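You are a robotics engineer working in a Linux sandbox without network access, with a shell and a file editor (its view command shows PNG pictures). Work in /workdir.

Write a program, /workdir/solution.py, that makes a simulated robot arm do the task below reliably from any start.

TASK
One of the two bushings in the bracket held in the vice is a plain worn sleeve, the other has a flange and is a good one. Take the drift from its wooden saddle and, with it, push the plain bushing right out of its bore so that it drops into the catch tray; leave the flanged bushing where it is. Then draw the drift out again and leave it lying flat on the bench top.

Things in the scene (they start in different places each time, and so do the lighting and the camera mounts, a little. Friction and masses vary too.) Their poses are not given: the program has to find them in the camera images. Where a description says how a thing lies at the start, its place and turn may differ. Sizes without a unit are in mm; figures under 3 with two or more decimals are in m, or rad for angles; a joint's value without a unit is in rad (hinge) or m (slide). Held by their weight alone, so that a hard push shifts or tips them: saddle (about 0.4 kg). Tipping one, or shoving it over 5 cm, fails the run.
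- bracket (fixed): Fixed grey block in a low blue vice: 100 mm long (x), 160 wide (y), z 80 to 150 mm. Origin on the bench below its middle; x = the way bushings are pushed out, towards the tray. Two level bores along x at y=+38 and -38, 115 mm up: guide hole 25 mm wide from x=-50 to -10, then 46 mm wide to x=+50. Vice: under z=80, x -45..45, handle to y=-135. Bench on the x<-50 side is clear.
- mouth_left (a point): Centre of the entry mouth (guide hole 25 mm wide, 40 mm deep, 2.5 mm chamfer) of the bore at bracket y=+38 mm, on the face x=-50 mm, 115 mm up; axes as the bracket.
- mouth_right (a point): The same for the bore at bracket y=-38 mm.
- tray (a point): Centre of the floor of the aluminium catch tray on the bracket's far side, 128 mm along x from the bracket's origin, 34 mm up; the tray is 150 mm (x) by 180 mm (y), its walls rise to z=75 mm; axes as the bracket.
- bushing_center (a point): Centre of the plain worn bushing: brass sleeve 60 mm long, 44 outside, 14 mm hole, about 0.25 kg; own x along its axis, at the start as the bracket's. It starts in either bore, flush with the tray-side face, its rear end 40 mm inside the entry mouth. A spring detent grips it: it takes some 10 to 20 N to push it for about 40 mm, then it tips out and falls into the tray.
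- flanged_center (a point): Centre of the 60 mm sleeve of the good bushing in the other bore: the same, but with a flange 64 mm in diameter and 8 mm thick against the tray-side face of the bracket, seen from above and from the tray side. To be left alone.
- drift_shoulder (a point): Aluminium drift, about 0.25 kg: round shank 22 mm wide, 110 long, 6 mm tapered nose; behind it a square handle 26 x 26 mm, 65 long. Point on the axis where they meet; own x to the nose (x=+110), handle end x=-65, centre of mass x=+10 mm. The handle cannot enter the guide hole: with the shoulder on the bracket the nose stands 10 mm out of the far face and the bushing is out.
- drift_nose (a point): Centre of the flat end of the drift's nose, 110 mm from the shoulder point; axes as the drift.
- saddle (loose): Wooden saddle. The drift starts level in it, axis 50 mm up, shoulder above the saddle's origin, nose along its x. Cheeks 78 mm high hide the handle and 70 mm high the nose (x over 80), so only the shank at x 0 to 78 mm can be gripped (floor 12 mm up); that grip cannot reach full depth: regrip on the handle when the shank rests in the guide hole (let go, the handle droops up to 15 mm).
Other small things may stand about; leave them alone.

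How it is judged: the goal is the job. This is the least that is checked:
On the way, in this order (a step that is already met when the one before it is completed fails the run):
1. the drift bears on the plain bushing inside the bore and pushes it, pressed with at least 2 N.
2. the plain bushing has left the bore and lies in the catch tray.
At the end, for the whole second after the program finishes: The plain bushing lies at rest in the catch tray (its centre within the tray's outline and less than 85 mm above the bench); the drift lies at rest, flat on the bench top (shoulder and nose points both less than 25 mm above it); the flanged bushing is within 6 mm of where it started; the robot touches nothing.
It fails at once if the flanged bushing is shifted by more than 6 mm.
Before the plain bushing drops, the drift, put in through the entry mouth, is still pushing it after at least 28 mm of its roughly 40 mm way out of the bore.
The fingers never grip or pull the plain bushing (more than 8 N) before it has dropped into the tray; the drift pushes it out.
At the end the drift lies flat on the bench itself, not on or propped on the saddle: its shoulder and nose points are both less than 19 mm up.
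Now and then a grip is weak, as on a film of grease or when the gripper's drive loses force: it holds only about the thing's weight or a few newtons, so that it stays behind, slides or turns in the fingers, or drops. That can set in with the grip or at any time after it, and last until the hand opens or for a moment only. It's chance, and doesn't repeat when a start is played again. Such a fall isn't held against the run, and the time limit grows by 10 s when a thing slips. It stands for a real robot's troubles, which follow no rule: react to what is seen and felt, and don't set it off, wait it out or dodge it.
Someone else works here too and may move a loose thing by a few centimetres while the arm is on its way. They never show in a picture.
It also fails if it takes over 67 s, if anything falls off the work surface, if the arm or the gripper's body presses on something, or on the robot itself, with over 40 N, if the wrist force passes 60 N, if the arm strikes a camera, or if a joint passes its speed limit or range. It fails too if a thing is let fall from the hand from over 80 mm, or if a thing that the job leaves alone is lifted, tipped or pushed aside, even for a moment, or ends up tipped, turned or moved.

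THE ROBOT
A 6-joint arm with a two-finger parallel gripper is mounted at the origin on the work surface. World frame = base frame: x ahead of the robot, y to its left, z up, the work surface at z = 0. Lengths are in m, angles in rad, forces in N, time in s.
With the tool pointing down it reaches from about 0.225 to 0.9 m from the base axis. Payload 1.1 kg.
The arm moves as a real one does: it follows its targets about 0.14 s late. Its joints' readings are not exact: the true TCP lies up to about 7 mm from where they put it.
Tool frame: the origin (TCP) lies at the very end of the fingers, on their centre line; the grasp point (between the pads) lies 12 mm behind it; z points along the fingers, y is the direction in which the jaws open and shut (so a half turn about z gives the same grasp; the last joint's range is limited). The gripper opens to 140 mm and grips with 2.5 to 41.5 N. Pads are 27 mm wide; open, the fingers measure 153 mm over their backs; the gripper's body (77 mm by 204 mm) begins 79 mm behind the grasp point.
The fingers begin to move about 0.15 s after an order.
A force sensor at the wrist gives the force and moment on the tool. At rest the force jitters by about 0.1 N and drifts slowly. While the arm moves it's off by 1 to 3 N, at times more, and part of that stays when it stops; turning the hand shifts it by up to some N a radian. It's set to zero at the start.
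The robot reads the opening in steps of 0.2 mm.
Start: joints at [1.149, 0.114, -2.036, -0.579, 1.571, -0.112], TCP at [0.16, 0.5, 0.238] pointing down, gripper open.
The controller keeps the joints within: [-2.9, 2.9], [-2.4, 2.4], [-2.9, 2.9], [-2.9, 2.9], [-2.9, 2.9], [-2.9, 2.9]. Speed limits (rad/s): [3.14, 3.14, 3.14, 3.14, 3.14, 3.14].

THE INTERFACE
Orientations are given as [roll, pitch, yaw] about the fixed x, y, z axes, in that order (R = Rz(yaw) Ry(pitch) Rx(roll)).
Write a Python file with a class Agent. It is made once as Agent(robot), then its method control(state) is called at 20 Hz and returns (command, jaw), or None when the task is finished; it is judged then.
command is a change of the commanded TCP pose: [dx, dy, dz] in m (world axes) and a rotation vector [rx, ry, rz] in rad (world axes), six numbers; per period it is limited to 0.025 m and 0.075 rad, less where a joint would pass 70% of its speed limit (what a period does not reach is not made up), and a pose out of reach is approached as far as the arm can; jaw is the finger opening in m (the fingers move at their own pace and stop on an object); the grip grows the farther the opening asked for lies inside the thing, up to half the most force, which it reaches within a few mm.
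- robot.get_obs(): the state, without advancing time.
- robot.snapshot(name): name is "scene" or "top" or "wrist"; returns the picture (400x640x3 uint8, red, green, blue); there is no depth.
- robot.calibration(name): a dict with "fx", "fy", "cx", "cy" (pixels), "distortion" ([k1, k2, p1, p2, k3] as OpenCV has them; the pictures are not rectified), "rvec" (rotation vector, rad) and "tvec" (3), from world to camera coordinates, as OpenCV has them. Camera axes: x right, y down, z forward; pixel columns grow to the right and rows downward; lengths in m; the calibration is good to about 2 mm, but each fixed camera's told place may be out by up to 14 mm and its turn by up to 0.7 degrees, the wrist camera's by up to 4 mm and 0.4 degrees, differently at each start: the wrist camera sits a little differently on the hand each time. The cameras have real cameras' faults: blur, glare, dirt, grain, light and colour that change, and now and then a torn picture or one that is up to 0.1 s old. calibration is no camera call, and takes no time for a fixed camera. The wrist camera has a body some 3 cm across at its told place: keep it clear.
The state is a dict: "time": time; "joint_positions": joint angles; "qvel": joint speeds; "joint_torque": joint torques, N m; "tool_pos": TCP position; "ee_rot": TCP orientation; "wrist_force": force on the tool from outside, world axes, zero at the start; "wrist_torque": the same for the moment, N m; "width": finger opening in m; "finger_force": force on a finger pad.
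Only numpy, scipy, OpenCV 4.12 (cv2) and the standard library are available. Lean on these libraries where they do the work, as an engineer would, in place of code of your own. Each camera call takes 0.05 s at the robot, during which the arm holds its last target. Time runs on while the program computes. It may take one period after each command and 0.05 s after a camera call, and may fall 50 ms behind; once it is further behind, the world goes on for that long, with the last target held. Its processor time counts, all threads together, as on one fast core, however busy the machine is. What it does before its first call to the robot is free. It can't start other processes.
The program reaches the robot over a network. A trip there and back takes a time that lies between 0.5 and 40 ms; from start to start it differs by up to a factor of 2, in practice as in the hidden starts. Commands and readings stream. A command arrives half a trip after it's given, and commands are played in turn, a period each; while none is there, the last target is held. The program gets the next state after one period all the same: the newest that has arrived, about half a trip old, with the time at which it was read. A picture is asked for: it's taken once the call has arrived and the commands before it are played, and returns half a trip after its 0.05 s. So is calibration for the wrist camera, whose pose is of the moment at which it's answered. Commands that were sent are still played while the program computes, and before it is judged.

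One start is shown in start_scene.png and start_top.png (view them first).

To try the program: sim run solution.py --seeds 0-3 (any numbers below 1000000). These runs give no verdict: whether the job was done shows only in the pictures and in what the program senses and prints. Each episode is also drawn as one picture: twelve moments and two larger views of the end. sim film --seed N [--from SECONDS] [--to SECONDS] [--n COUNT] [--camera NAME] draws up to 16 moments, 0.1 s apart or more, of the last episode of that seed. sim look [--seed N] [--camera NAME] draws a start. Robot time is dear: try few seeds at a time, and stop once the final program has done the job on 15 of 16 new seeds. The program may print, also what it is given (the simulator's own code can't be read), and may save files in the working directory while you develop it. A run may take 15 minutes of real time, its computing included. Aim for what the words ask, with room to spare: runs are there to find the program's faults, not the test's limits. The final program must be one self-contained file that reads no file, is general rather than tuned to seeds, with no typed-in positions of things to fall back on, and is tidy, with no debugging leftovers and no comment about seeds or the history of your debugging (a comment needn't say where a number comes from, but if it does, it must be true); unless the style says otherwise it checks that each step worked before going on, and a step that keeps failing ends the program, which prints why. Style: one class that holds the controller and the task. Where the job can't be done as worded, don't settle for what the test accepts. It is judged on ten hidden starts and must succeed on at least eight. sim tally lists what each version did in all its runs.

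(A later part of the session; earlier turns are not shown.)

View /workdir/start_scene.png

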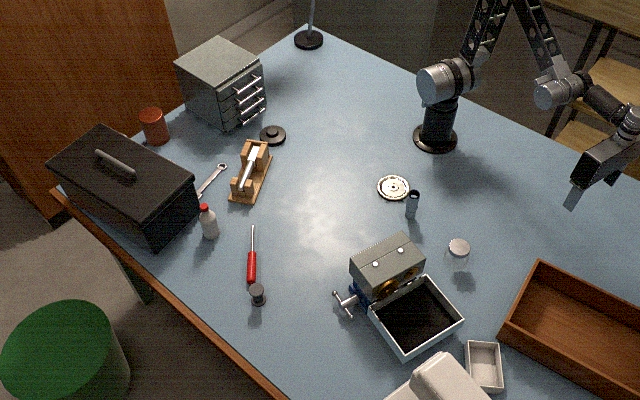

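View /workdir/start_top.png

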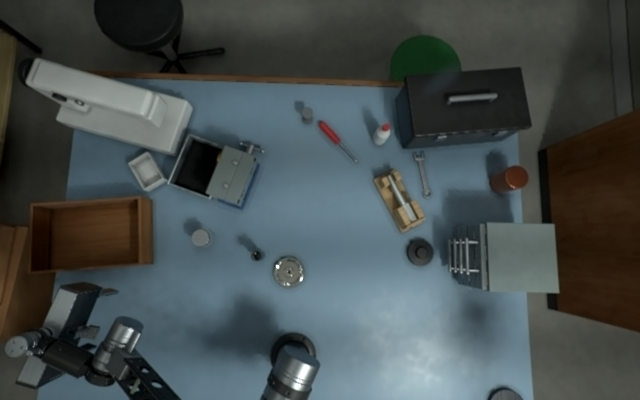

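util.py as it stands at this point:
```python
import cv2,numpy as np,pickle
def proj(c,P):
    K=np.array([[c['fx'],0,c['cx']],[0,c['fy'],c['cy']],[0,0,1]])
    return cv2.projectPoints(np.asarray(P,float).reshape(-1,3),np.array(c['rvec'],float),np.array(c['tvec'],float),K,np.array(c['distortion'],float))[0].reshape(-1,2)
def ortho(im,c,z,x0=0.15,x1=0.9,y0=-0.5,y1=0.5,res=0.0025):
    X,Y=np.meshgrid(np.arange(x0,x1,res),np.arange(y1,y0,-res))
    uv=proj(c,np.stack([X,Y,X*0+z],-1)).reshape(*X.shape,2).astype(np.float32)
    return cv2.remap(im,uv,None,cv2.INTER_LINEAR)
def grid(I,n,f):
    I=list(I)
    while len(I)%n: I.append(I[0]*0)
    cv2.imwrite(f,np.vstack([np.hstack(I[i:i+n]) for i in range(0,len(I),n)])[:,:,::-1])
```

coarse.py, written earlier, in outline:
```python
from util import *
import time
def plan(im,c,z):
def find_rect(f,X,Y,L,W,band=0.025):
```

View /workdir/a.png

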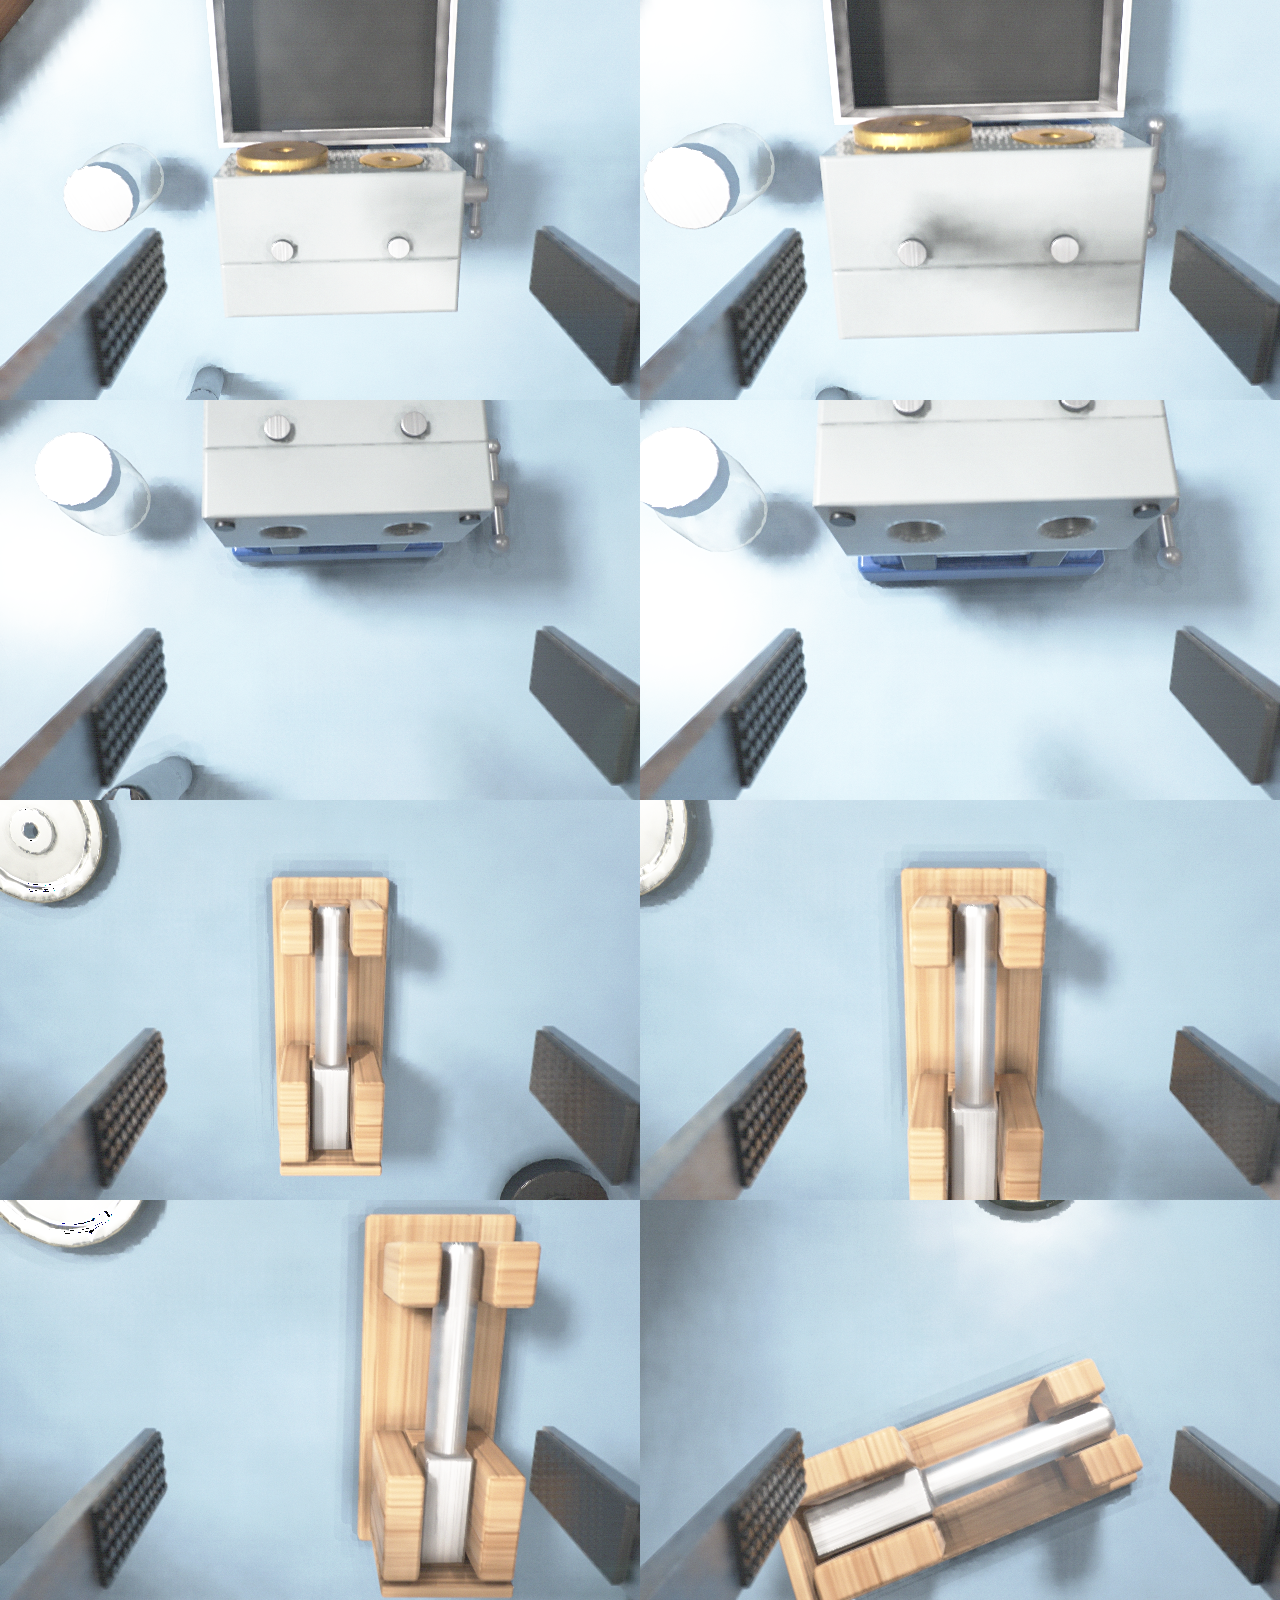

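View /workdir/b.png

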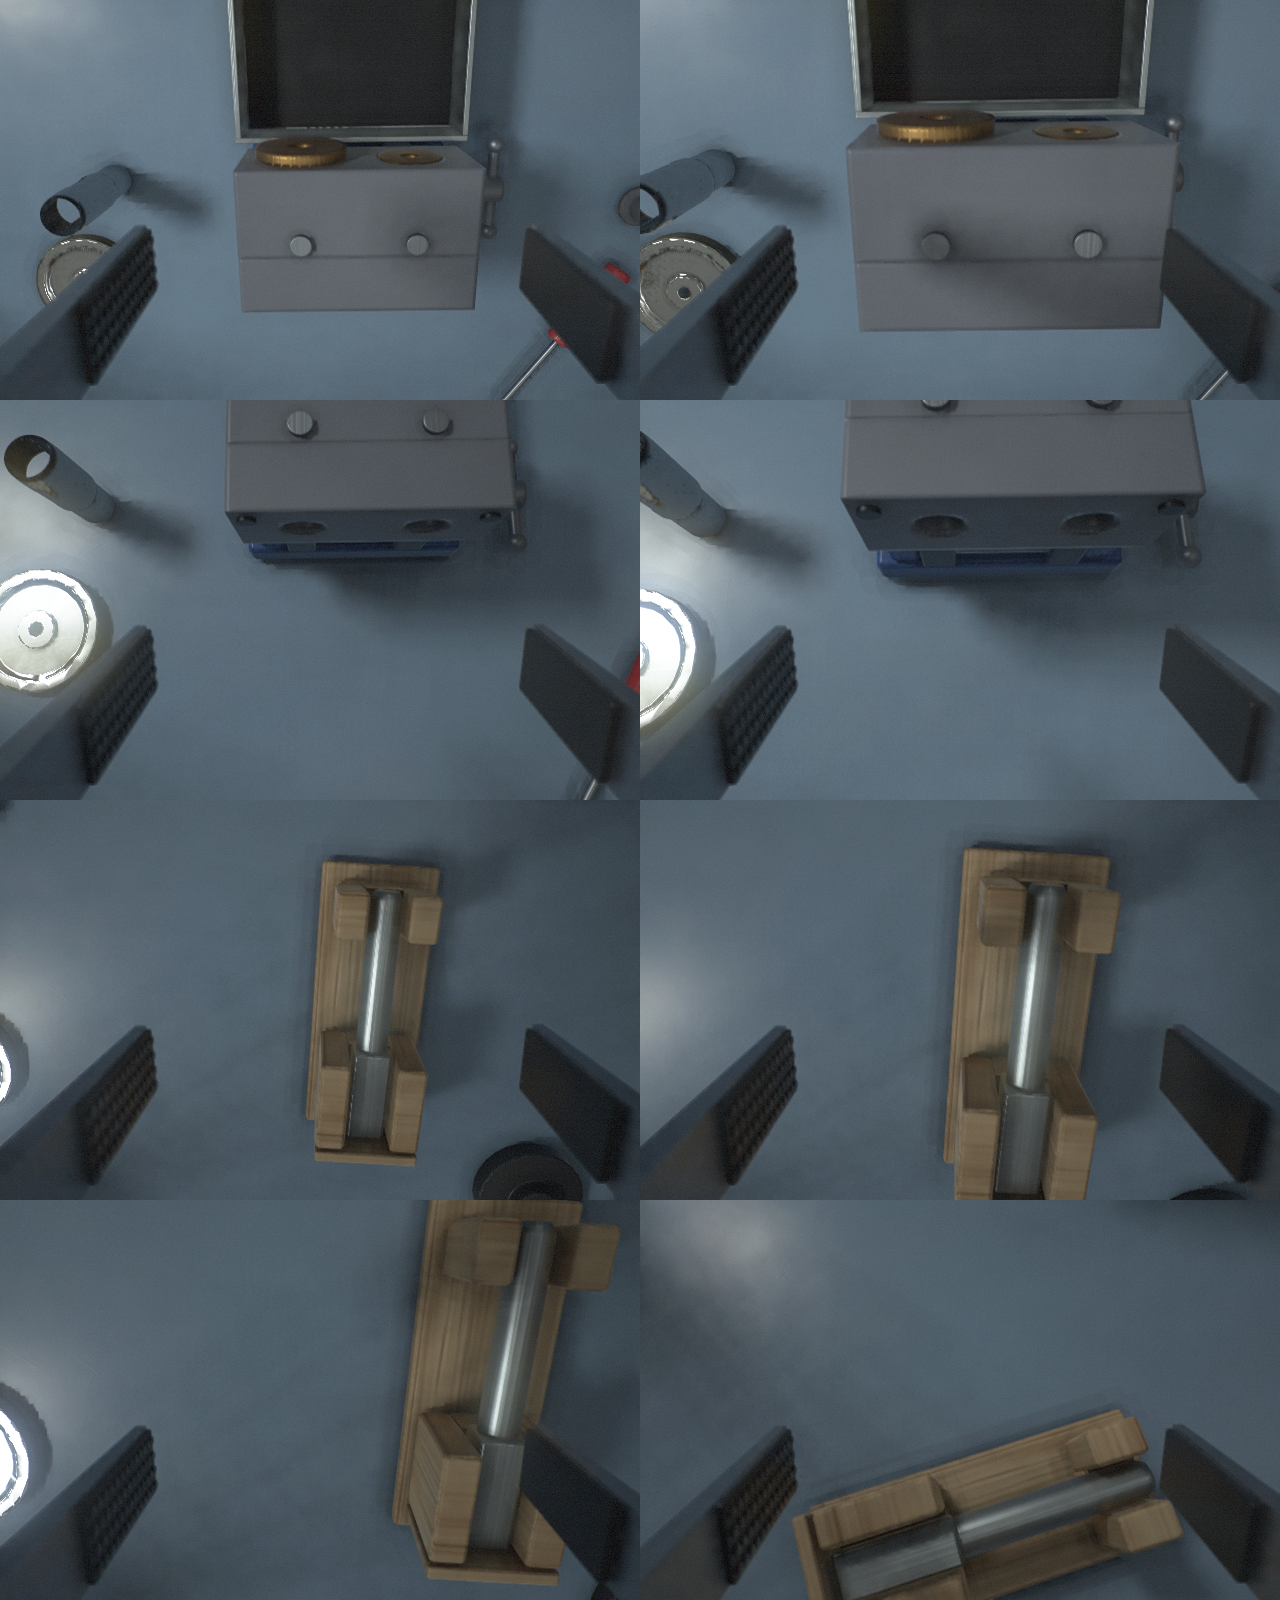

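```bash
cd /workdir; cat > t1.py <<'E'
from util import *
from scipy.spatial.transform import Rotation as Ro
I=[]
for k in (10,12):
    f=pickle.load(open(f'd/f{k}.pkl','rb')); im,c=f['wrist']; st=f['st']; T=Ro.from_euler('xyz',st['ee_rot'])
    big=cv2.resize(im,None,fx=3,fy=3,interpolation=cv2.INTER_CUBIC)
    big=(255*(big/255.)**0.7).astype(np.uint8)
    for s in(1,-1):
        for P in ([[.0135,s*.07,-.05],[.0135,s*.07,0],[-.0135,s*.07,0],[-.0135,s*.07,-.05]],[[.0135,s*.0765,-.08],[.0135,s*.0765,0],[.0135,s*.07,0]]):
            uv=proj(c,T.apply(P)+st['tool_pos']); cv2.polylines(big,[((uv+.5)*3-.5).round().astype(np.int32)],False,(255,0,0))
    I.append(np.hstack([big[630:,:600],big[630:,1440:]]))
grid(I,1,'a.png')
L,P,(o,a,q,b)=pickle.load(open('d/v0.pkl','rb'))
I=[]
for z in (0.012,0.05,0.07,0.078):
    n,im,c,st=P[7]
    X,Y=np.meshgrid(np.arange(-.13,.13,.00025),np.arange(.06,-.06,-.00025))
    W=Ro.from_euler('z',b).apply(np.stack([X,Y,X*0+z],-1).reshape(-1,3))+q
    J=cv2.remap(im,proj(c,W).reshape(*X.shape,2).astype(np.float32),None,cv2.INTER_CUBIC)
    J[::40,::4]=0; J[::4,::40]=0
    I.append(J)
grid(I,1,'b.png')
E
python3 t1.py
```

View /workdir/a.png

View /workdir/b.png

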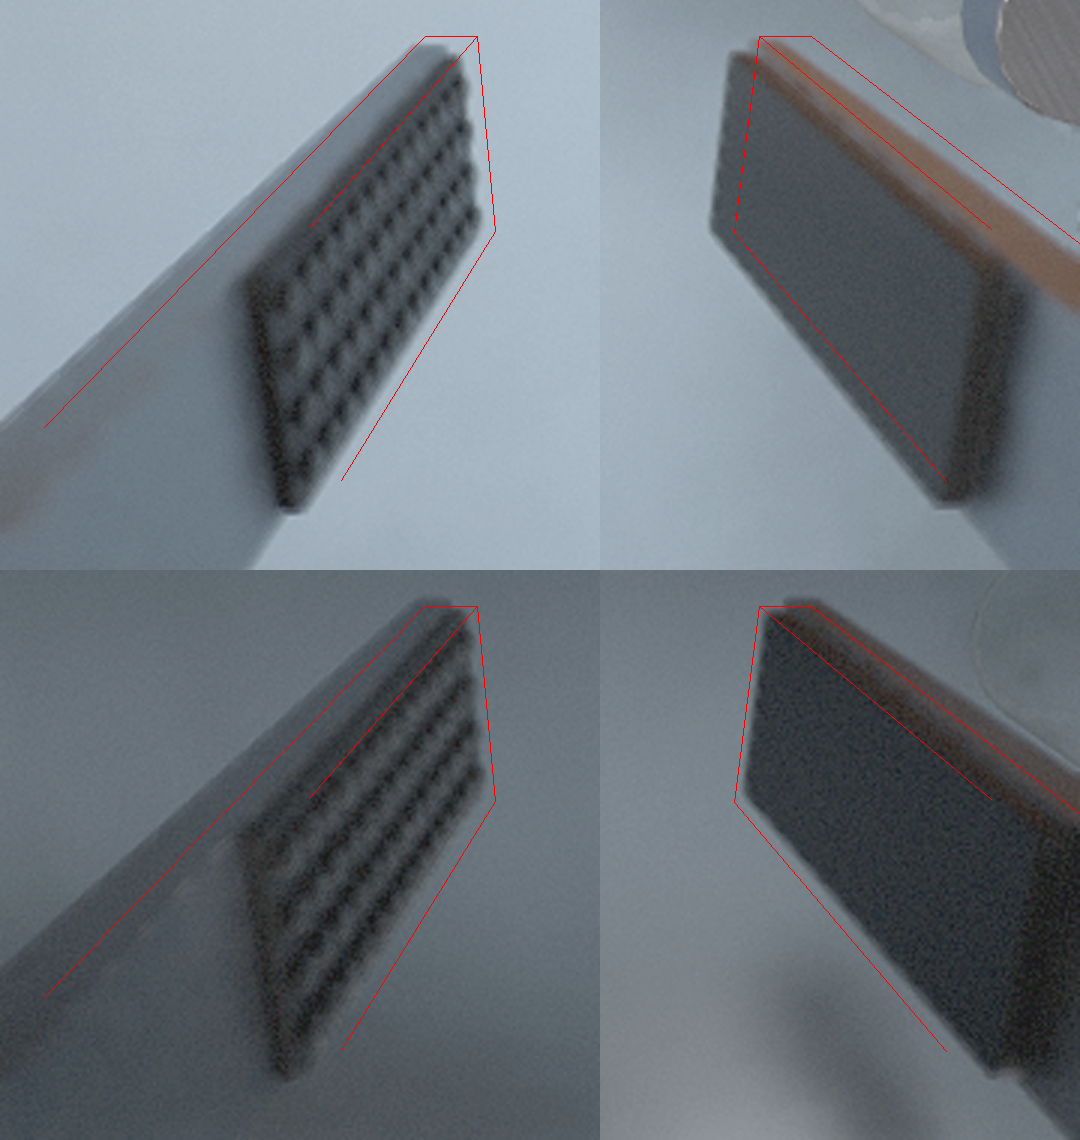

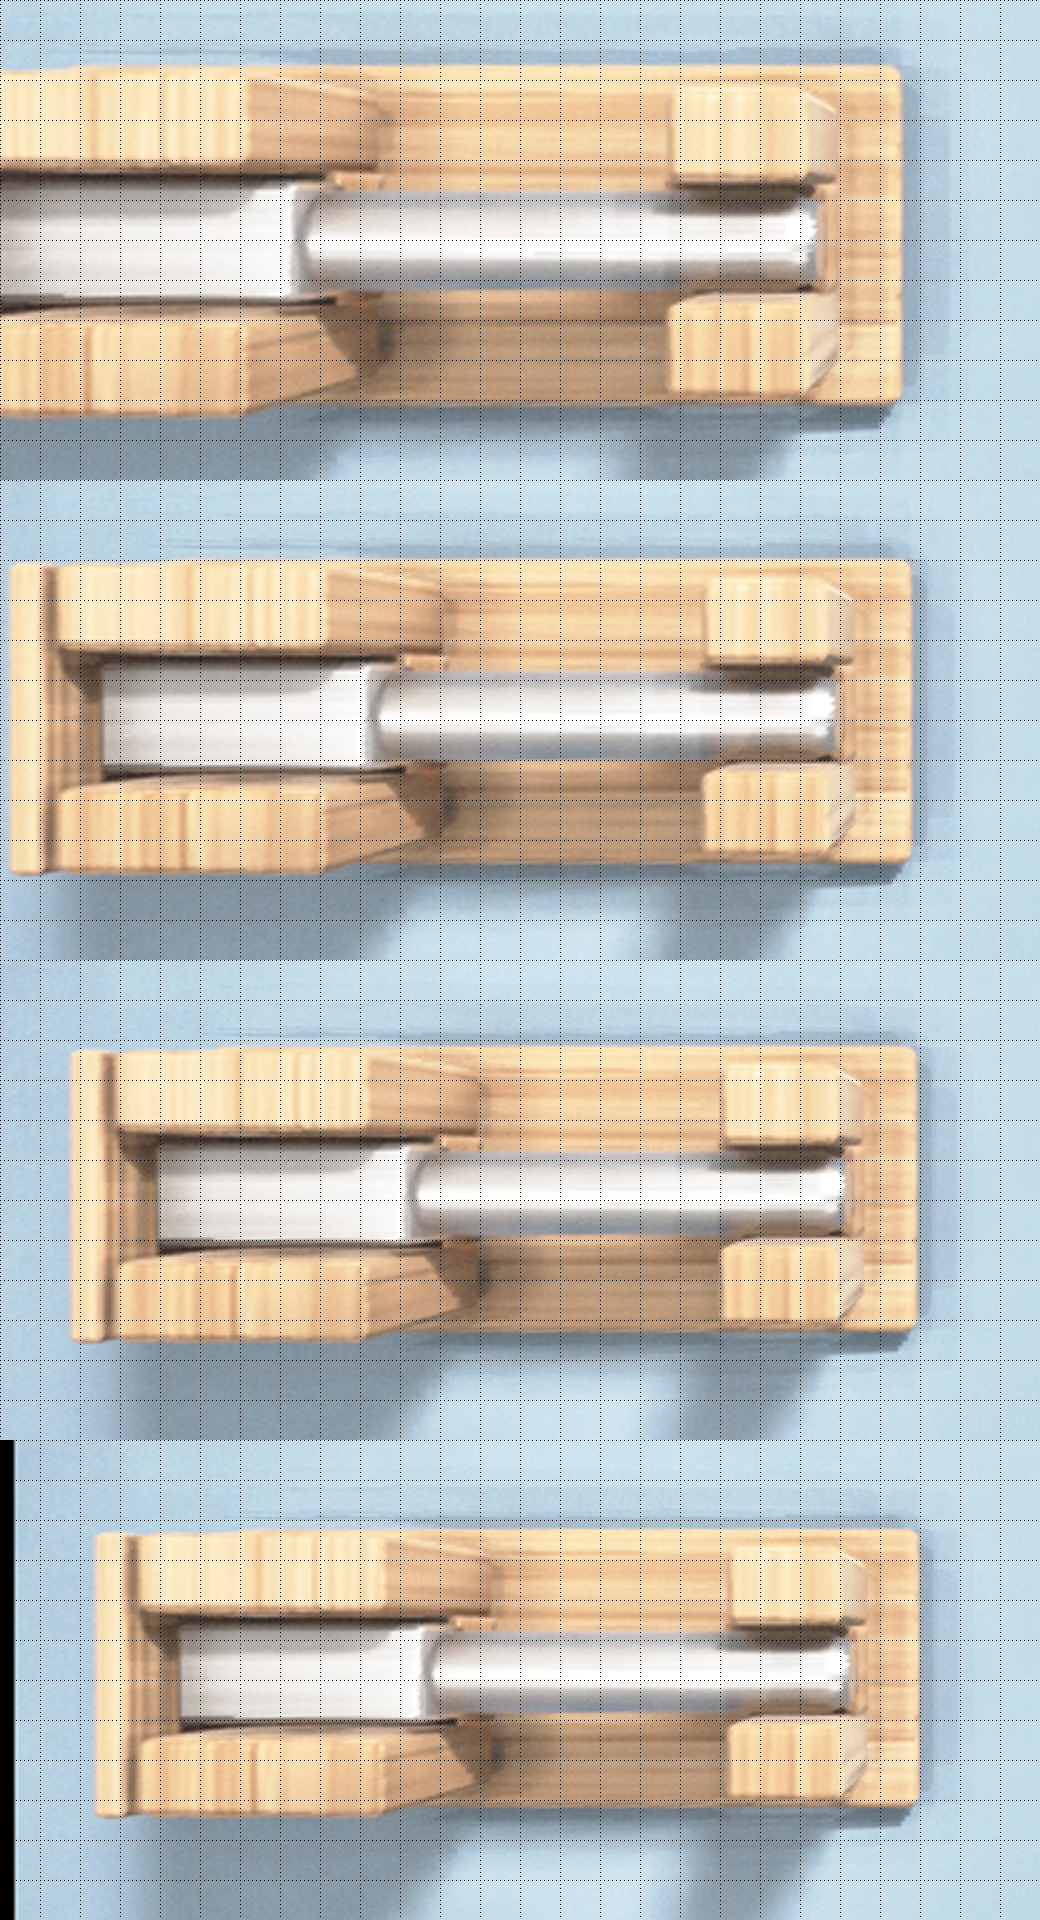

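```bash
cd /workdir; cat > vis.py <<'E'
from types import SimpleNamespace

import cv2
import numpy as np
from scipy.optimize import least_squares
from scipy.spatial.transform import Rotation

MM = 1e-3
X, Y, Z, ROLL, PITCH, YAW = range(6)

class Vis:
    @staticmethod
    def frame(x=0.0, y=0.0, z=0.0, roll=0.0, pitch=0.0, yaw=0.0):
        T = np.eye(4)
        T[:3, :3] = Rotation.from_euler("xyz", [roll, pitch, yaw]).as_matrix()
        T[:3, 3] = x, y, z
        return T

    @staticmethod
    def apply(T, points):
        return np.asarray(points, float) @ T[:3, :3].T + T[:3, 3]

    @staticmethod
    def rectangle(x0, x1, y0, y1, z):
        c = [(x0, y0, z), (x1, y0, z), (x1, y1, z), (x0, y1, z)]
        return [(c[i - 1], c[i]) for i in range(4)]

    def bracket_edges(self, eye):
        return self.rectangle(-49.7, 49.7, -79.7, 79.7, 149.7) + [((-10, -76, 150), (-10, 76, 150))]

    def fixture_edges(self, eye):
        return self.bracket_edges(eye) + self.rectangle(53, 203, -90, 90, 75)[1:] 

    def saddle_edges(self, eye):
        e = [((127, -40, 12), (127, 40, 12))]
        for s in (1, -1):
            e += [((10, s * 42, 12), (125, s * 42, 12))]
            e += self.rectangle(-64, -2, s * 14.5, s * 34.5, 78)
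            e += self.rectangle(82, 108.5, s * 12.5, s * 32, 70)
        return e + list(np.array(self.drift_edges(eye - (0, 0, 50))) + (0, 0, 50))

    def drift_edges(self, eye):
        towards = np.arctan2(eye[2], eye[1])
        spread = np.arccos(min(1.0, 11 / np.hypot(eye[1], eye[2])))
        e = [((-0.5, -10, 12.7), (-0.5, 10, 12.7)), ((-64.7, -11, 12.7), (-64.7, 11, 12.7)), ((110, -6, 2), (110, 6, 2))]
        for s in (1, -1):
            y, z = 11 * np.cos(towards + s * spread), 11 * np.sin(towards + s * spread)
            e.append(((4, y, z), (102, y, z)))
            z = -12.7 if s * eye[1] > 13 else 12.7
            e.append(((-63, s * 12.8, z), (-3, s * 12.8, z)))
        return e

    def finger_edges(self, eye):
        e = []
        for s in (1, -1):
            y = s * (self.state["width"] / MM / 2 + 0.7)
            e += [((11, y, 1), (-11, y, 1)), ((-13, y, 4), (-13, y, 48)), ((13.5, y + s * 6, 4), (13.5, y + s * 9, 60))]
        return e

    def make_view(self, image, cal, camera=None):
        if camera is None:
            camera = np.eye(4)
            camera[:3, :3] = cv2.Rodrigues(np.asarray(cal["rvec"], float))[0]
            camera[:3, 3] = cal["tvec"]
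            camera = np.linalg.inv(camera)
        smooth = cv2.GaussianBlur(np.log(image.astype(np.float32) + 20), (0, 0), 1.0)
        gx, gy = (cv2.Sobel(smooth, -1, *d, scale=1 / 8) for d in ((1, 0), (0, 1)))
        add = np.ones((1, 3), np.float32)
        tensor = cv2.merge([cv2.transform(p, add) for p in (gx * gx, gx * gy, gy * gy)])
        K = np.array([[cal["fx"], 0, cal["cx"]], [0, cal["fy"], cal["cy"]], [0, 0, 1]])
        clear = np.zeros(image.shape[:2], np.uint8)
        clear[3:-3, 3:-3] = 1
        noise = float(np.sqrt(np.median(tensor[::4, ::4, 0] + tensor[::4, ::4, 2])))
        return SimpleNamespace(image=image, smooth=smooth, tensor=tensor, K=K, dist=np.asarray(cal["distortion"], float),
                               camera=camera, clear=clear, noise=max(noise, 0.004), solids=[])

    def project(self, view, points):
        local = self.apply(np.linalg.inv(view.camera), points)
        local[..., 2] = np.maximum(local[..., 2], 0.01)
        if not view.dist.any():
            return (local @ view.K.T)[..., :2] / local[..., 2:]
        uv = cv2.projectPoints(local.reshape(-1, 3), np.zeros(3), np.zeros(3), view.K, view.dist)[0]
        return uv.reshape(*local.shape[:-1], 2)

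    @staticmethod
    def sample(image, uv, how=cv2.INTER_LINEAR):
        flat = uv.reshape(uv.shape[0], -1, 2).astype(np.float32)
        return cv2.remap(image, flat, None, how).reshape(uv.shape[:-1] + image.shape[2:])

    def hide_fingers(self, view, hand, width):
        for s in (1, -1):
            corners = [(x, s * (width / 2 + y), z) for x in (-0.015, 0.015)
                       for y, z in ((-0.001, -0.002), (0.009, -0.002), (-0.001, 0.09), (0.017, 0.09))]
            hull = cv2.convexHull(self.project(view, self.apply(hand, corners)).astype(np.int32))
            cv2.fillConvexPoly(view.clear, hull, 0)

    def pieces(self, view, edges, pose, length):
        """The model's edges cut into short pieces: their end points in the model's frame, m."""
        eye = self.apply(np.linalg.inv(self.frame(*pose)), view.camera[:3, 3]) / MM
        out = []
        for a, b in np.array(edges(eye), float):
            cuts = np.linspace(a, b, max(1, round(np.linalg.norm(b - a) / length)) + 1)
            out += zip(cuts[:-1], cuts[1:])
        return np.array(out) * MM

    def outline(self, view, pieces, pose):
        ends = self.project(view, self.apply(self.frame(*pose), pieces))
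        along = ends[:, 1] - ends[:, 0]
        normal = along[:, ::-1] * (1, -1) / (np.linalg.norm(along, axis=1, keepdims=True) + 1e-9)
        return ends, normal

    def edge_strength(self, view, uv, normal):
        xx, xy, yy = np.moveaxis(self.sample(view.tensor, uv, cv2.INTER_NEAREST), -1, 0)
        nx, ny = normal.T.astype(np.float32)
        across = np.maximum(xx * (nx * nx) + xy * (2 * nx * ny) + yy * (ny * ny), 0)
        e = np.maximum(np.sqrt(across) - 2 * np.sqrt(np.maximum(xx + yy - across, 0)), 0)
        return e / (e + 3 * view.noise)

    def search(self, views, edges, pose, shifts, turns, turn_axis=YAW):
        """Best of the poses made of a shift (own axes) and a turn; returns it and its score, 0 to 1."""
        shifts = np.stack(np.meshgrid(*shifts), -1).reshape(-1, 3) @ self.frame(yaw=pose[YAW])[:3, :3].T
        best, best_score = None, -1
        models = [self.pieces(v, edges, pose, 6) for v in views]
        for turn in turns:
            trial = np.array(pose, float)
            trial[turn_axis] += turn
            total, seen, count = 0, 0, 0
            for view, pieces in zip(views, models):
                normal = self.outline(view, pieces, trial)[1]
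                points = self.apply(self.frame(*trial), pieces.mean(1))
                uv = self.project(view, points)
                slope = np.array([self.project(view, points + d * MM) - uv for d in np.eye(3)]) / MM
                uv = (uv.ravel() + shifts @ slope.reshape(3, -1)).reshape(len(shifts), -1, 2).astype(np.float32)
                clear = self.sample(view.clear, uv, cv2.INTER_NEAREST)
                total = total + (self.edge_strength(view, uv, normal) * clear).sum(1)
                seen = seen + clear.sum(1)
                count += len(pieces)
            score = total / np.maximum(seen, 0.6 * count)
            if score.max() > best_score:
                best_score, best = score.max(), trial
                best[:3] += shifts[score.argmax()]
        return best, float(best_score)

    def find_edges(self, view, pieces, pose, reach):
        ends, normal = self.outline(view, pieces, pose)
        points = np.linspace(ends[:, 0], ends[:, 1], 12, axis=1)
        steps = np.arange(-reach - 1, reach + 1.1, 0.5)
        uv = points[:, :, None] + normal[:, None, None] * steps[:, None]
        profile = self.sample(view.smooth, uv).mean(1)
        slope = np.linalg.norm(profile[:, 2:] - profile[:, :-2], axis=2)
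        steps = steps[1:-1]
        peak = (slope[:, 1:-1] >= slope[:, 2:]) & (slope[:, 1:-1] > slope[:, :-2])
        k = (peak * slope[:, 1:-1] * np.exp(-0.5 * (steps[1:-1] / reach) ** 2)).argmax(1) + 1
        lo, mid, hi = (slope[np.arange(len(k)), k + d] for d in (-1, 0, 1))
        offset = steps[k] + np.clip(0.25 * (lo - hi) / np.minimum(lo - 2 * mid + hi, -1e-9), -0.5, 0.5)
        seen = self.sample(view.clear, points, cv2.INTER_NEAREST).all(1)
        weight = seen * peak.any(1) * mid ** 2 / (mid ** 2 + (2 * view.noise) ** 2)
        return ends.mean(1) + normal * offset[:, None], normal, weight, seen

    def refine(self, views, edges, pose, sigma, reaches=(5, 3, 2)):
        """Fit the pose to the pictures' edges; sigma is how far each coordinate may be out (0: fixed)."""
        start, sigma = np.array(pose, float), np.array(sigma, float)
        free = np.flatnonzero(sigma)

        def moved(step):
            pose = start.copy()
            pose[free] += step * sigma[free]
            return pose

        def misses(step):
            T = self.frame(*moved(step))
            return np.concatenate([((self.project(v, self.apply(T, p)).mean(1) - f[0]) * f[1]).sum(1)
                                   for v, p, f in zip(views, models, found)])

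        step = np.zeros(len(free))
        for reach in reaches:
            models = [self.pieces(v, edges, moved(step), 12) for v in views]
            found = [self.find_edges(v, p, moved(step), reach) for v, p in zip(views, models)]
            weight = np.concatenate([f[2] for f in found])
            step = least_squares(lambda s: np.r_[misses(s) * weight, 0.5 * s], step,
                                 loss="cauchy", f_scale=0.25 * reach, max_nfev=8, xtol=1e-3).x
        seen = sum(f[3].sum() for f in found)
        support = ((np.abs(misses(step)) < 1.5) & (weight > 0.3)).sum() / max(seen, 8)
        self.last=(models,found,misses(step),weight)
        return moved(step), float(support)
E
cat > t2.py <<'E'
from util import *
from vis import *
import coarse,time
np.set_printoptions(precision=2,suppress=True,linewidth=160)
V=Vis()
def hand(st): return V.frame(*st['tool_pos'],*st['ee_rot'])@V.frame(roll=np.pi)
def draw(v,edges,pose,sc=1):
    im=cv2.resize(v.image,None,fx=sc,fy=sc,interpolation=cv2.INTER_CUBIC); e,_=V.outline(v,V.pieces(v,edges,pose,6),pose)
    for p in e.mean(1): cv2.circle(im,tuple((((p+.5)*sc-.5)*16).astype(int)),14,(255,0,0),-1,cv2.LINE_AA,4)
    return im
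U=np.array([1000]*3+[57.3]*3)
g=lambda r,s: np.arange(-r,r+s/2,s)*MM
if __name__=='__main__':
  I=[];R=[];O=[]
  for k in range(20):
    f=pickle.load(open(f'd/f{k}.pkl','rb')); V.state=f['st']
    v=V.make_view(*f['wrist']); v.camera=np.linalg.inv(hand(f['st']))@v.camera
    t0=time.process_time()
    p,s=V.search([v],V.finger_edges,np.zeros(6),(g(6,.75),g(6,.75),g(6,1.5)),[0])
    p,q=V.refine([v],V.finger_edges,p,[.005]*3+[0]*3,(3,2)); O.append(p); R.append(V.last[2])
    print(k,p[:3]*1e3,round(s,2),round(q,2),round(time.process_time()-t0,3),end=' | ')
    t,s=coarse.coarse(*f['top']); v=V.make_view(*f['top'])
    for a in (t[3],t[3]+np.pi):
        p=[t[1]-.135*np.cos(a),t[2]-.135*np.sin(a),0,0,0,a]
        p,s=V.search([v],V.fixture_edges,p,(g(30,2.5),g(20,2.5),[0]),np.radians(np.arange(-6,7,2)))
        print(p[[0,1,5]]*U[[0,1,5]],round(s,2),end=' ')
        if a==t[3]: I.append(draw(v,V.fixture_edges,p)[80:260,140:340])
    print()
  print(np.mean(O,0)*U,np.std(O,0)*U); print(np.median(R,0),np.std(R,0))
  grid(I,5,'a.png')
  I=[]
  for k in (0,1):
    L,P,(o,a,q,b)=pickle.load(open(f'd/v{k}.pkl','rb'))
    W=[]
    for n,im,c,st in P[3:]:
        v=V.make_view(im,c); V.hide_fingers(v,hand(st),st['width']); W.append(v)
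    t0=time.process_time()
    p,s=V.search(W[:1],V.bracket_edges,[*o,0,0,a],(g(30,2),g(30,2),g(6,6)),np.radians(np.arange(-6,7,1.5)));print(p*U,s,time.process_time()-t0)
    for vs in (W[:1],W[1:2],W[:2],W[2:3],W[3:4]):
        t0=time.process_time(); p2,s=V.refine(vs,V.bracket_edges,p,[.01,.01,.01,0,0,.05]); print(p2*U,s,time.process_time()-t0)
    I.append(draw(W[1],V.bracket_edges,p2))
    for bb in (b+np.pi,b):
        t0=time.process_time()
        p,s=V.search(W[4:5],V.saddle_edges,[q[0]-.025*np.cos(bb),q[1]-.025*np.sin(bb),0,0,0,bb],(g(30,2),g(30,2),[0]),np.radians(np.arange(-10,11,2)));print(p*U,s,time.process_time()-t0)
    for vs in (W[4:5],W[5:6],W[4:6],W[6:7],W[7:8]):
        t0=time.process_time(); p2,s=V.refine(vs,V.saddle_edges,p,[.01,.01,.01,0,0,.05]); print(p2*U,s,time.process_time()-t0)
        if vs==W[4:6]: p3=p2
    I.append(draw(W[5],V.saddle_edges,p3))
    for vs in (W[4:5],W[5:6],W[4:6],W[4:7]):
        p2,s=V.refine(vs,V.drift_edges,p3+[0,0,.05,0,0,0],[.01,.01,.01,0,.1,.05]); print('drift',p2*U,s)
  grid(I,2,'b.png')
E
python3 t2.py
```

View /workdir/b.png

```text
0 [-1.54 -1.32 -1.24] 0.9 0.8 0.015 | [570.93 207.19  50.  ] 0.55 [749.   423.29 232.02] 0.32 
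1 [-1.04  2.5  -1.29] 0.89 0.95 0.013 | [526.12  99.59  82.01] 0.62 [573.01 365.49 262.02] 0.34 
2 [-2.6  -0.61 -1.82] 0.9 1.0 0.013 | [500.31 171.84  53.  ] 0.54 [666.24 391.37 233.02] 0.32 
3 [ 0.91 -0.11 -0.04] 0.88 0.9 0.014 | [632.42  55.15  70.01] 0.58 [713.87 315.49 254.02] 0.35 
4 [ 1.19 -0.65 -2.85] 0.92 0.9 0.012 | [604.78  97.66  53.  ] 0.55 [776.44 325.38 233.02] 0.28 
5 [ 3.13 -1.02 -3.27] 0.87 1.0 0.011 | [563.08 139.09  60.  ] 0.59 [705.25 380.33 240.02] 0.38 
6 [ 0.37 -1.37  1.  ] 0.88 0.95 0.013 | [493.57 164.17  63.  ] 0.39 [616.43 415.83 245.02] 0.26 
7 [ 0.42  0.65 -1.01] 0.91 1.0 0.011 | [511.   148.18  60.  ] 0.62 [657.5  386.91 238.02] 0.38 
8 [-0.64  1.35 -0.5 ] 0.91 1.0 0.012 | [542.3  208.65  75.01] 0.49 [614.3  487.   257.02] 0.29 
9 [ 0.52 -1.77 -0.76] 0.89 1.0 0.014 | [673.94  66.06  73.01] 0.48 [746.23 326.22 257.02] 0.35 
10 [-1.72  2.36 -2.79] 0.93 0.86 0.012 | [653.88  34.79  53.  ] 0.59 [808.13 259.44 237.02] 0.29 
11 [-2.79 -1.5  -2.7 ] 0.93 0.95 0.01 | [562.65 186.75  51.  ] 0.41 [732.88 412.43 235.02] 0.24 
12 [1.63 0.21 0.6 ] 0.85 0.8 0.014 | [543.88 119.79  59.  ] 0.53 [687.89 351.61 237.02] 0.38 
13 [ 0.39 -2.31  0.18] 0.92 1.0 0.011 | [632.5  159.43  58.  ] 0.54 [785.83 399.99 238.02] 0.29 
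14 [-1.3  -1.13 -1.63] 0.86 0.85 0.012 | [607.83 105.01  62.  ] 0.54 [736.67 348.16 242.02] 0.28 
15 [0.75 3.64 0.98] 0.92 1.0 0.012 | [572.12 147.57  55.  ] 0.62 [725.97 384.72 239.02] 0.35 
16 [-1.79  0.5   0.56] 0.88 0.95 0.012 | [596.82  36.73  72.01] 0.51 [680.62 296.22 252.02] 0.41 
17 [2.71 0.71 1.34] 0.87 1.0 0.01 | [621.15   0.82  61.  ] 0.62 [747.79 236.92 243.02] 0.31 
18 [-1.99 -0.61  0.95] 0.89 1.0 0.01 | [571.22  99.7   53.  ] 0.52 [725.06 336.85 235.02] 0.32 
19 [-0.64  2.15 -1.63] 0.86 0.95 0.011 | [614.17 111.14  55.  ] 0.55 [773.34 338.45 235.02] 0.29 
[-0.2   0.08 -0.8   0.    0.    0.  ] [1.63 1.59 1.42 0.   0.   0.  ]
[ 0.06 -0.01  0.54  0.62  0.76  0.97 -0.12 -0.1  -0.12 -0.29 -0.61  0.05  0.07 -0.02 -0.04 -0.02  0.02 -0.16 -0.07 -0.04  0.12  1.61] [0.74 0.7  0.74 0.73 0.74 0.75 0.46 0.48 0.52 0.61 0.71 0.96 0.89 0.18 0.2  0.27 0.39 0.19 0.13 0.35 0.73 1.37]
[563.43 203.69   6.     0.     0.    53.  ] 0.6331571055724557 0.23257471700000032
[562.92 203.48   5.89   0.     0.    51.69] 0.9636363636363636 0.07522948899999982
[563.43 203.07   5.98   0.     0.    51.67] 0.9090909090909091 0.04793729000000013
[563.11 203.42   6.09   0.     0.    51.7 ] 0.9181818181818182 0.06630325500000023
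[562.63 199.9   10.46   0.     0.    51.61] 0.9714285714285714 0.06422107400000066
[562.43 201.54   5.32   0.     0.    52.38] 0.7575757575757576 0.06261826399999926
[ 377.38 -198.12    0.      0.      0.    237.02] 0.5750930309295654 0.1304081290000001
[ 355.58 -229.25    0.      0.      0.     55.  ] 0.7657667795817057 0.1420705550000001
[ 355.47 -229.84    0.04    0.      0.     54.7 ] 0.8235294117647058 0.08009307000000021
[ 355.98 -230.48    3.38    0.      0.     55.12] 0.7790697674418605 0.09206149799999963
[ 355.44 -230.13    0.48    0.      0.     54.68] 0.8191489361702128 0.1266313480000001
[ 356.36 -231.13    0.16    0.      0.     55.06] 0.72 0.0831576630000006
[ 357.35 -230.8     1.44    0.      0.     54.89] 0.7021276595744681 0.04410741499999915
drift [ 355.12 -230.75   47.81    0.     -0.6    54.57] 0.9032258064516129
drift [ 356.37 -229.84   48.81    0.     -5.19   54.92] 0.9629629629629629
drift [ 355.58 -231.04   48.1     0.     -1.1    54.96] 0.9310344827586207
drift [ 356.72 -229.2    51.92    0.     -1.79   54.89] 0.8314606741573034
[539.19  81.55   6.     0.     0.    81.51] 0.6833679064185219 0.20115274900000024
[539.69  81.94   5.35   0.     0.    80.85] 0.9636363636363636 0.061956973000000026
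[539.92  81.67   5.27   0.     0.    80.81] 0.94 0.0484674570000001
[539.79  81.7    5.2    0.     0.    80.8 ] 0.9428571428571428 0.0630221569999998
[540.14  80.59   2.53   0.     0.    81.03] 0.9722222222222222 0.06206138299999964
[540.56  80.88   4.67   0.     0.    81.1 ] 0.5 0.05011210800000043
[ 485.34 -246.62    0.      0.      0.    201.01] 0.3809854984283447 0.14275426499999977
[ 440.14 -263.28    0.      0.      0.     21.  ] 0.6260796387990316 0.14317351600000006
[ 440.69 -263.33    0.4     0.      0.     20.72] 0.8431372549019608 0.06683809500000049
[ 440.67 -263.5     1.36    0.      0.     20.9 ] 0.7634408602150538 0.08059973199999959
[ 440.68 -263.41    0.98    0.      0.     20.81] 0.7743589743589744 0.11391693499999977
[ 440.94 -264.26    0.8     0.      0.     20.28] 0.6746987951807228 0.09373456499999921
[ 441.24 -264.05    3.6     0.      0.     21.11] 0.6292134831460674 0.04965430900000012
drift [ 440.9  -264.39   48.62    0.     -1.02   21.27] 0.8064516129032258
drift [ 441.79 -263.19   51.9     0.     -0.98   20.38] 0.8387096774193549
drift [ 442.01 -263.38   52.02    0.     -1.11   21.04] 0.7903225806451613
drift [ 442.28 -263.37   52.28    0.     -1.92   21.3 ] 0.7222222222222222
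```

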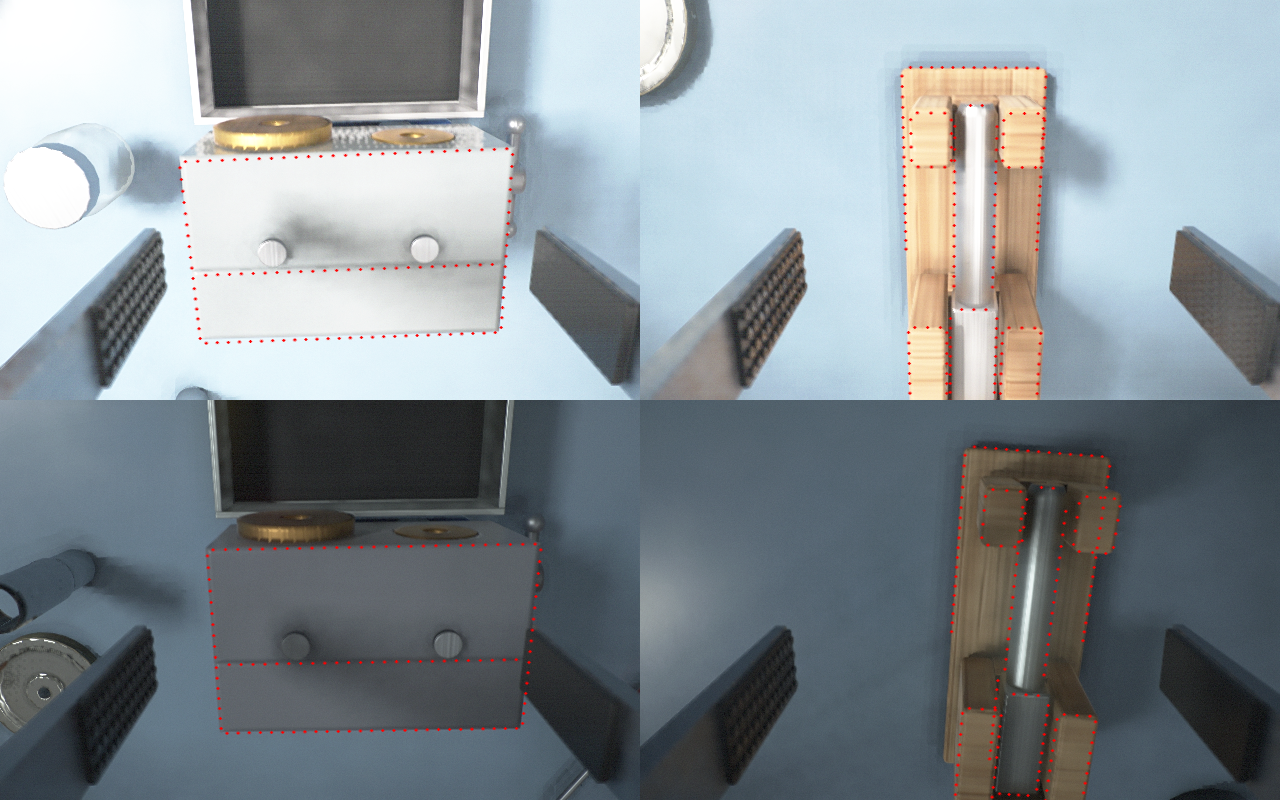

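```bash
cd /workdir; cat > t3.py <<'E'
from t2 import *
D=np.array([126,41.5,-63,-2,14.5,34,81,107,12.5,31.5,12.,78,70])
def model(D):
    def f(eye):
        e=[((D[0],-38,D[10]),(D[0],38,D[10]))]
        for s in (1,-1):
            e+=[((14,s*D[1],D[10]),(122,s*D[1],D[10]))]+V.rectangle(D[2],D[3],s*D[4],s*D[5],D[11])+V.rectangle(D[6],D[7],s*D[8],s*D[9],D[12])
        return e+list(np.array(V.drift_edges(eye-(0,0,50)))+(0,0,50))
    return f
S=[]
for k,p in ((0,[.3554,-.230,.004,0,0,.955]),(1,[.4407,-.2634,.004,0,0,.363])):
    L,P,_=pickle.load(open(f'd/v{k}.pkl','rb')); W=[]
    V.state=P[2][3]; v=V.make_view(*P[2][1:3]); v.camera=np.linalg.inv(hand(V.state))@v.camera
    fp,s=V.search([v],V.finger_edges,np.zeros(6),(g(6,.75),g(6,.75),g(6,1.5)),[0]); fp,q=V.refine([v],V.finger_edges,fp,[.005]*3+[0]*3,(3,2)); fp[2]+=.0008
    mount=V.frame(*-fp)@v.camera
    for n,im,c,st in P[7:]:
        v=V.make_view(im,c,hand(st)@mount); V.hide_fingers(v,hand(st),st['width']); W.append(v)
    p=np.array(p); p,_=V.search(W,model(D),p,(g(6,1),g(6,1),g(6,2)),[0]); S.append([W,p])
def pcs(v,D,p):
    eye=V.apply(np.linalg.inv(V.frame(*p)),v.camera[:3,3])/MM
    out=[]
    for a,b in np.array(model(D)(eye),float):
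        c=np.linspace(a,b,4); out+=zip(c[:-1],c[1:])
    return np.array(out)*MM
for reach in (4,3,2,2):
    F=[[V.find_edges(v,pcs(v,D,p),p,reach) for v in W] for W,p in S]
    def res(x):
        r=[]
        for i,(W,p) in enumerate(S):
            p=p.copy(); p[[0,1,2,5]]+=x[4*i:4*i+4]*MM
            for v,f in zip(W,F[i]):
                r.append(((V.project(v,V.apply(V.frame(*p),pcs(v,np.r_[D[:11]+x[8:],D[11:]],p))).mean(1)-f[0])*f[1]).sum(1)*f[2])
        return np.concatenate(r+[x*.1])
    x=least_squares(res,np.zeros(19),loss='cauchy',f_scale=.7).x
    for i in (0,1): S[i][1][[0,1,2,5]]+=x[4*i:4*i+4]*MM
    D[:11]+=x[8:]; print(D,S[0][1]*U,S[1][1]*U)
I=[]
for W,p in S:
    for v in W: print(V.refine([v],model(D),p,[.01,.01,.01,0,0,.05])[0]*U)
    I+=[draw(v,model(D),p,2)[:,300:1100] for v in W[1:3]]
grid(I,2,'a.png')
E
python3 t3.py
```

View /workdir/a.png

```text
[125.53  42.71 -64.29  -2.73  15.53  35.1   80.67 107.35  13.    31.84   9.76  78.    70.  ] [ 356.42 -227.51    1.88    0.      0.     54.91] [ 444.02 -265.22    2.2     0.      0.     21.01]
[125.82  42.89 -64.32  -2.81  15.72  35.13  80.77 107.56  12.98  32.     9.71  78.    70.  ] [ 356.33 -227.86    1.17    0.      0.     54.94] [ 443.9  -265.35    1.86    0.      0.     21.02]
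[125.9   42.91 -64.26  -2.74  15.74  35.05  80.79 107.62  13.03  32.02   9.74  78.    70.  ] [ 356.31 -227.97    1.08    0.      0.     54.95] [ 443.84 -265.34    1.88    0.      0.     21.04]
[125.97  42.94 -64.22  -2.71  15.74  35.07  80.85 107.68  13.01  32.06   9.81  78.    70.  ] [ 356.28 -228.04    0.96    0.      0.     54.96] [ 443.79 -265.34    1.88    0.      0.     21.05]
[ 356.15 -227.52    0.86    0.      0.     55.03]
[ 356.22 -227.89    1.35    0.      0.     54.92]
[ 356.24 -228.      1.41    0.      0.     54.82]
[ 356.8  -228.28   -0.51    0.      0.     54.33]
[ 443.66 -265.5     1.01    0.      0.     21.12]
[ 443.68 -265.75    1.15    0.      0.     21.1 ]
[ 443.69 -265.19    2.37    0.      0.     20.95]
[ 444.44 -266.39    2.65    0.      0.     20.85]
```

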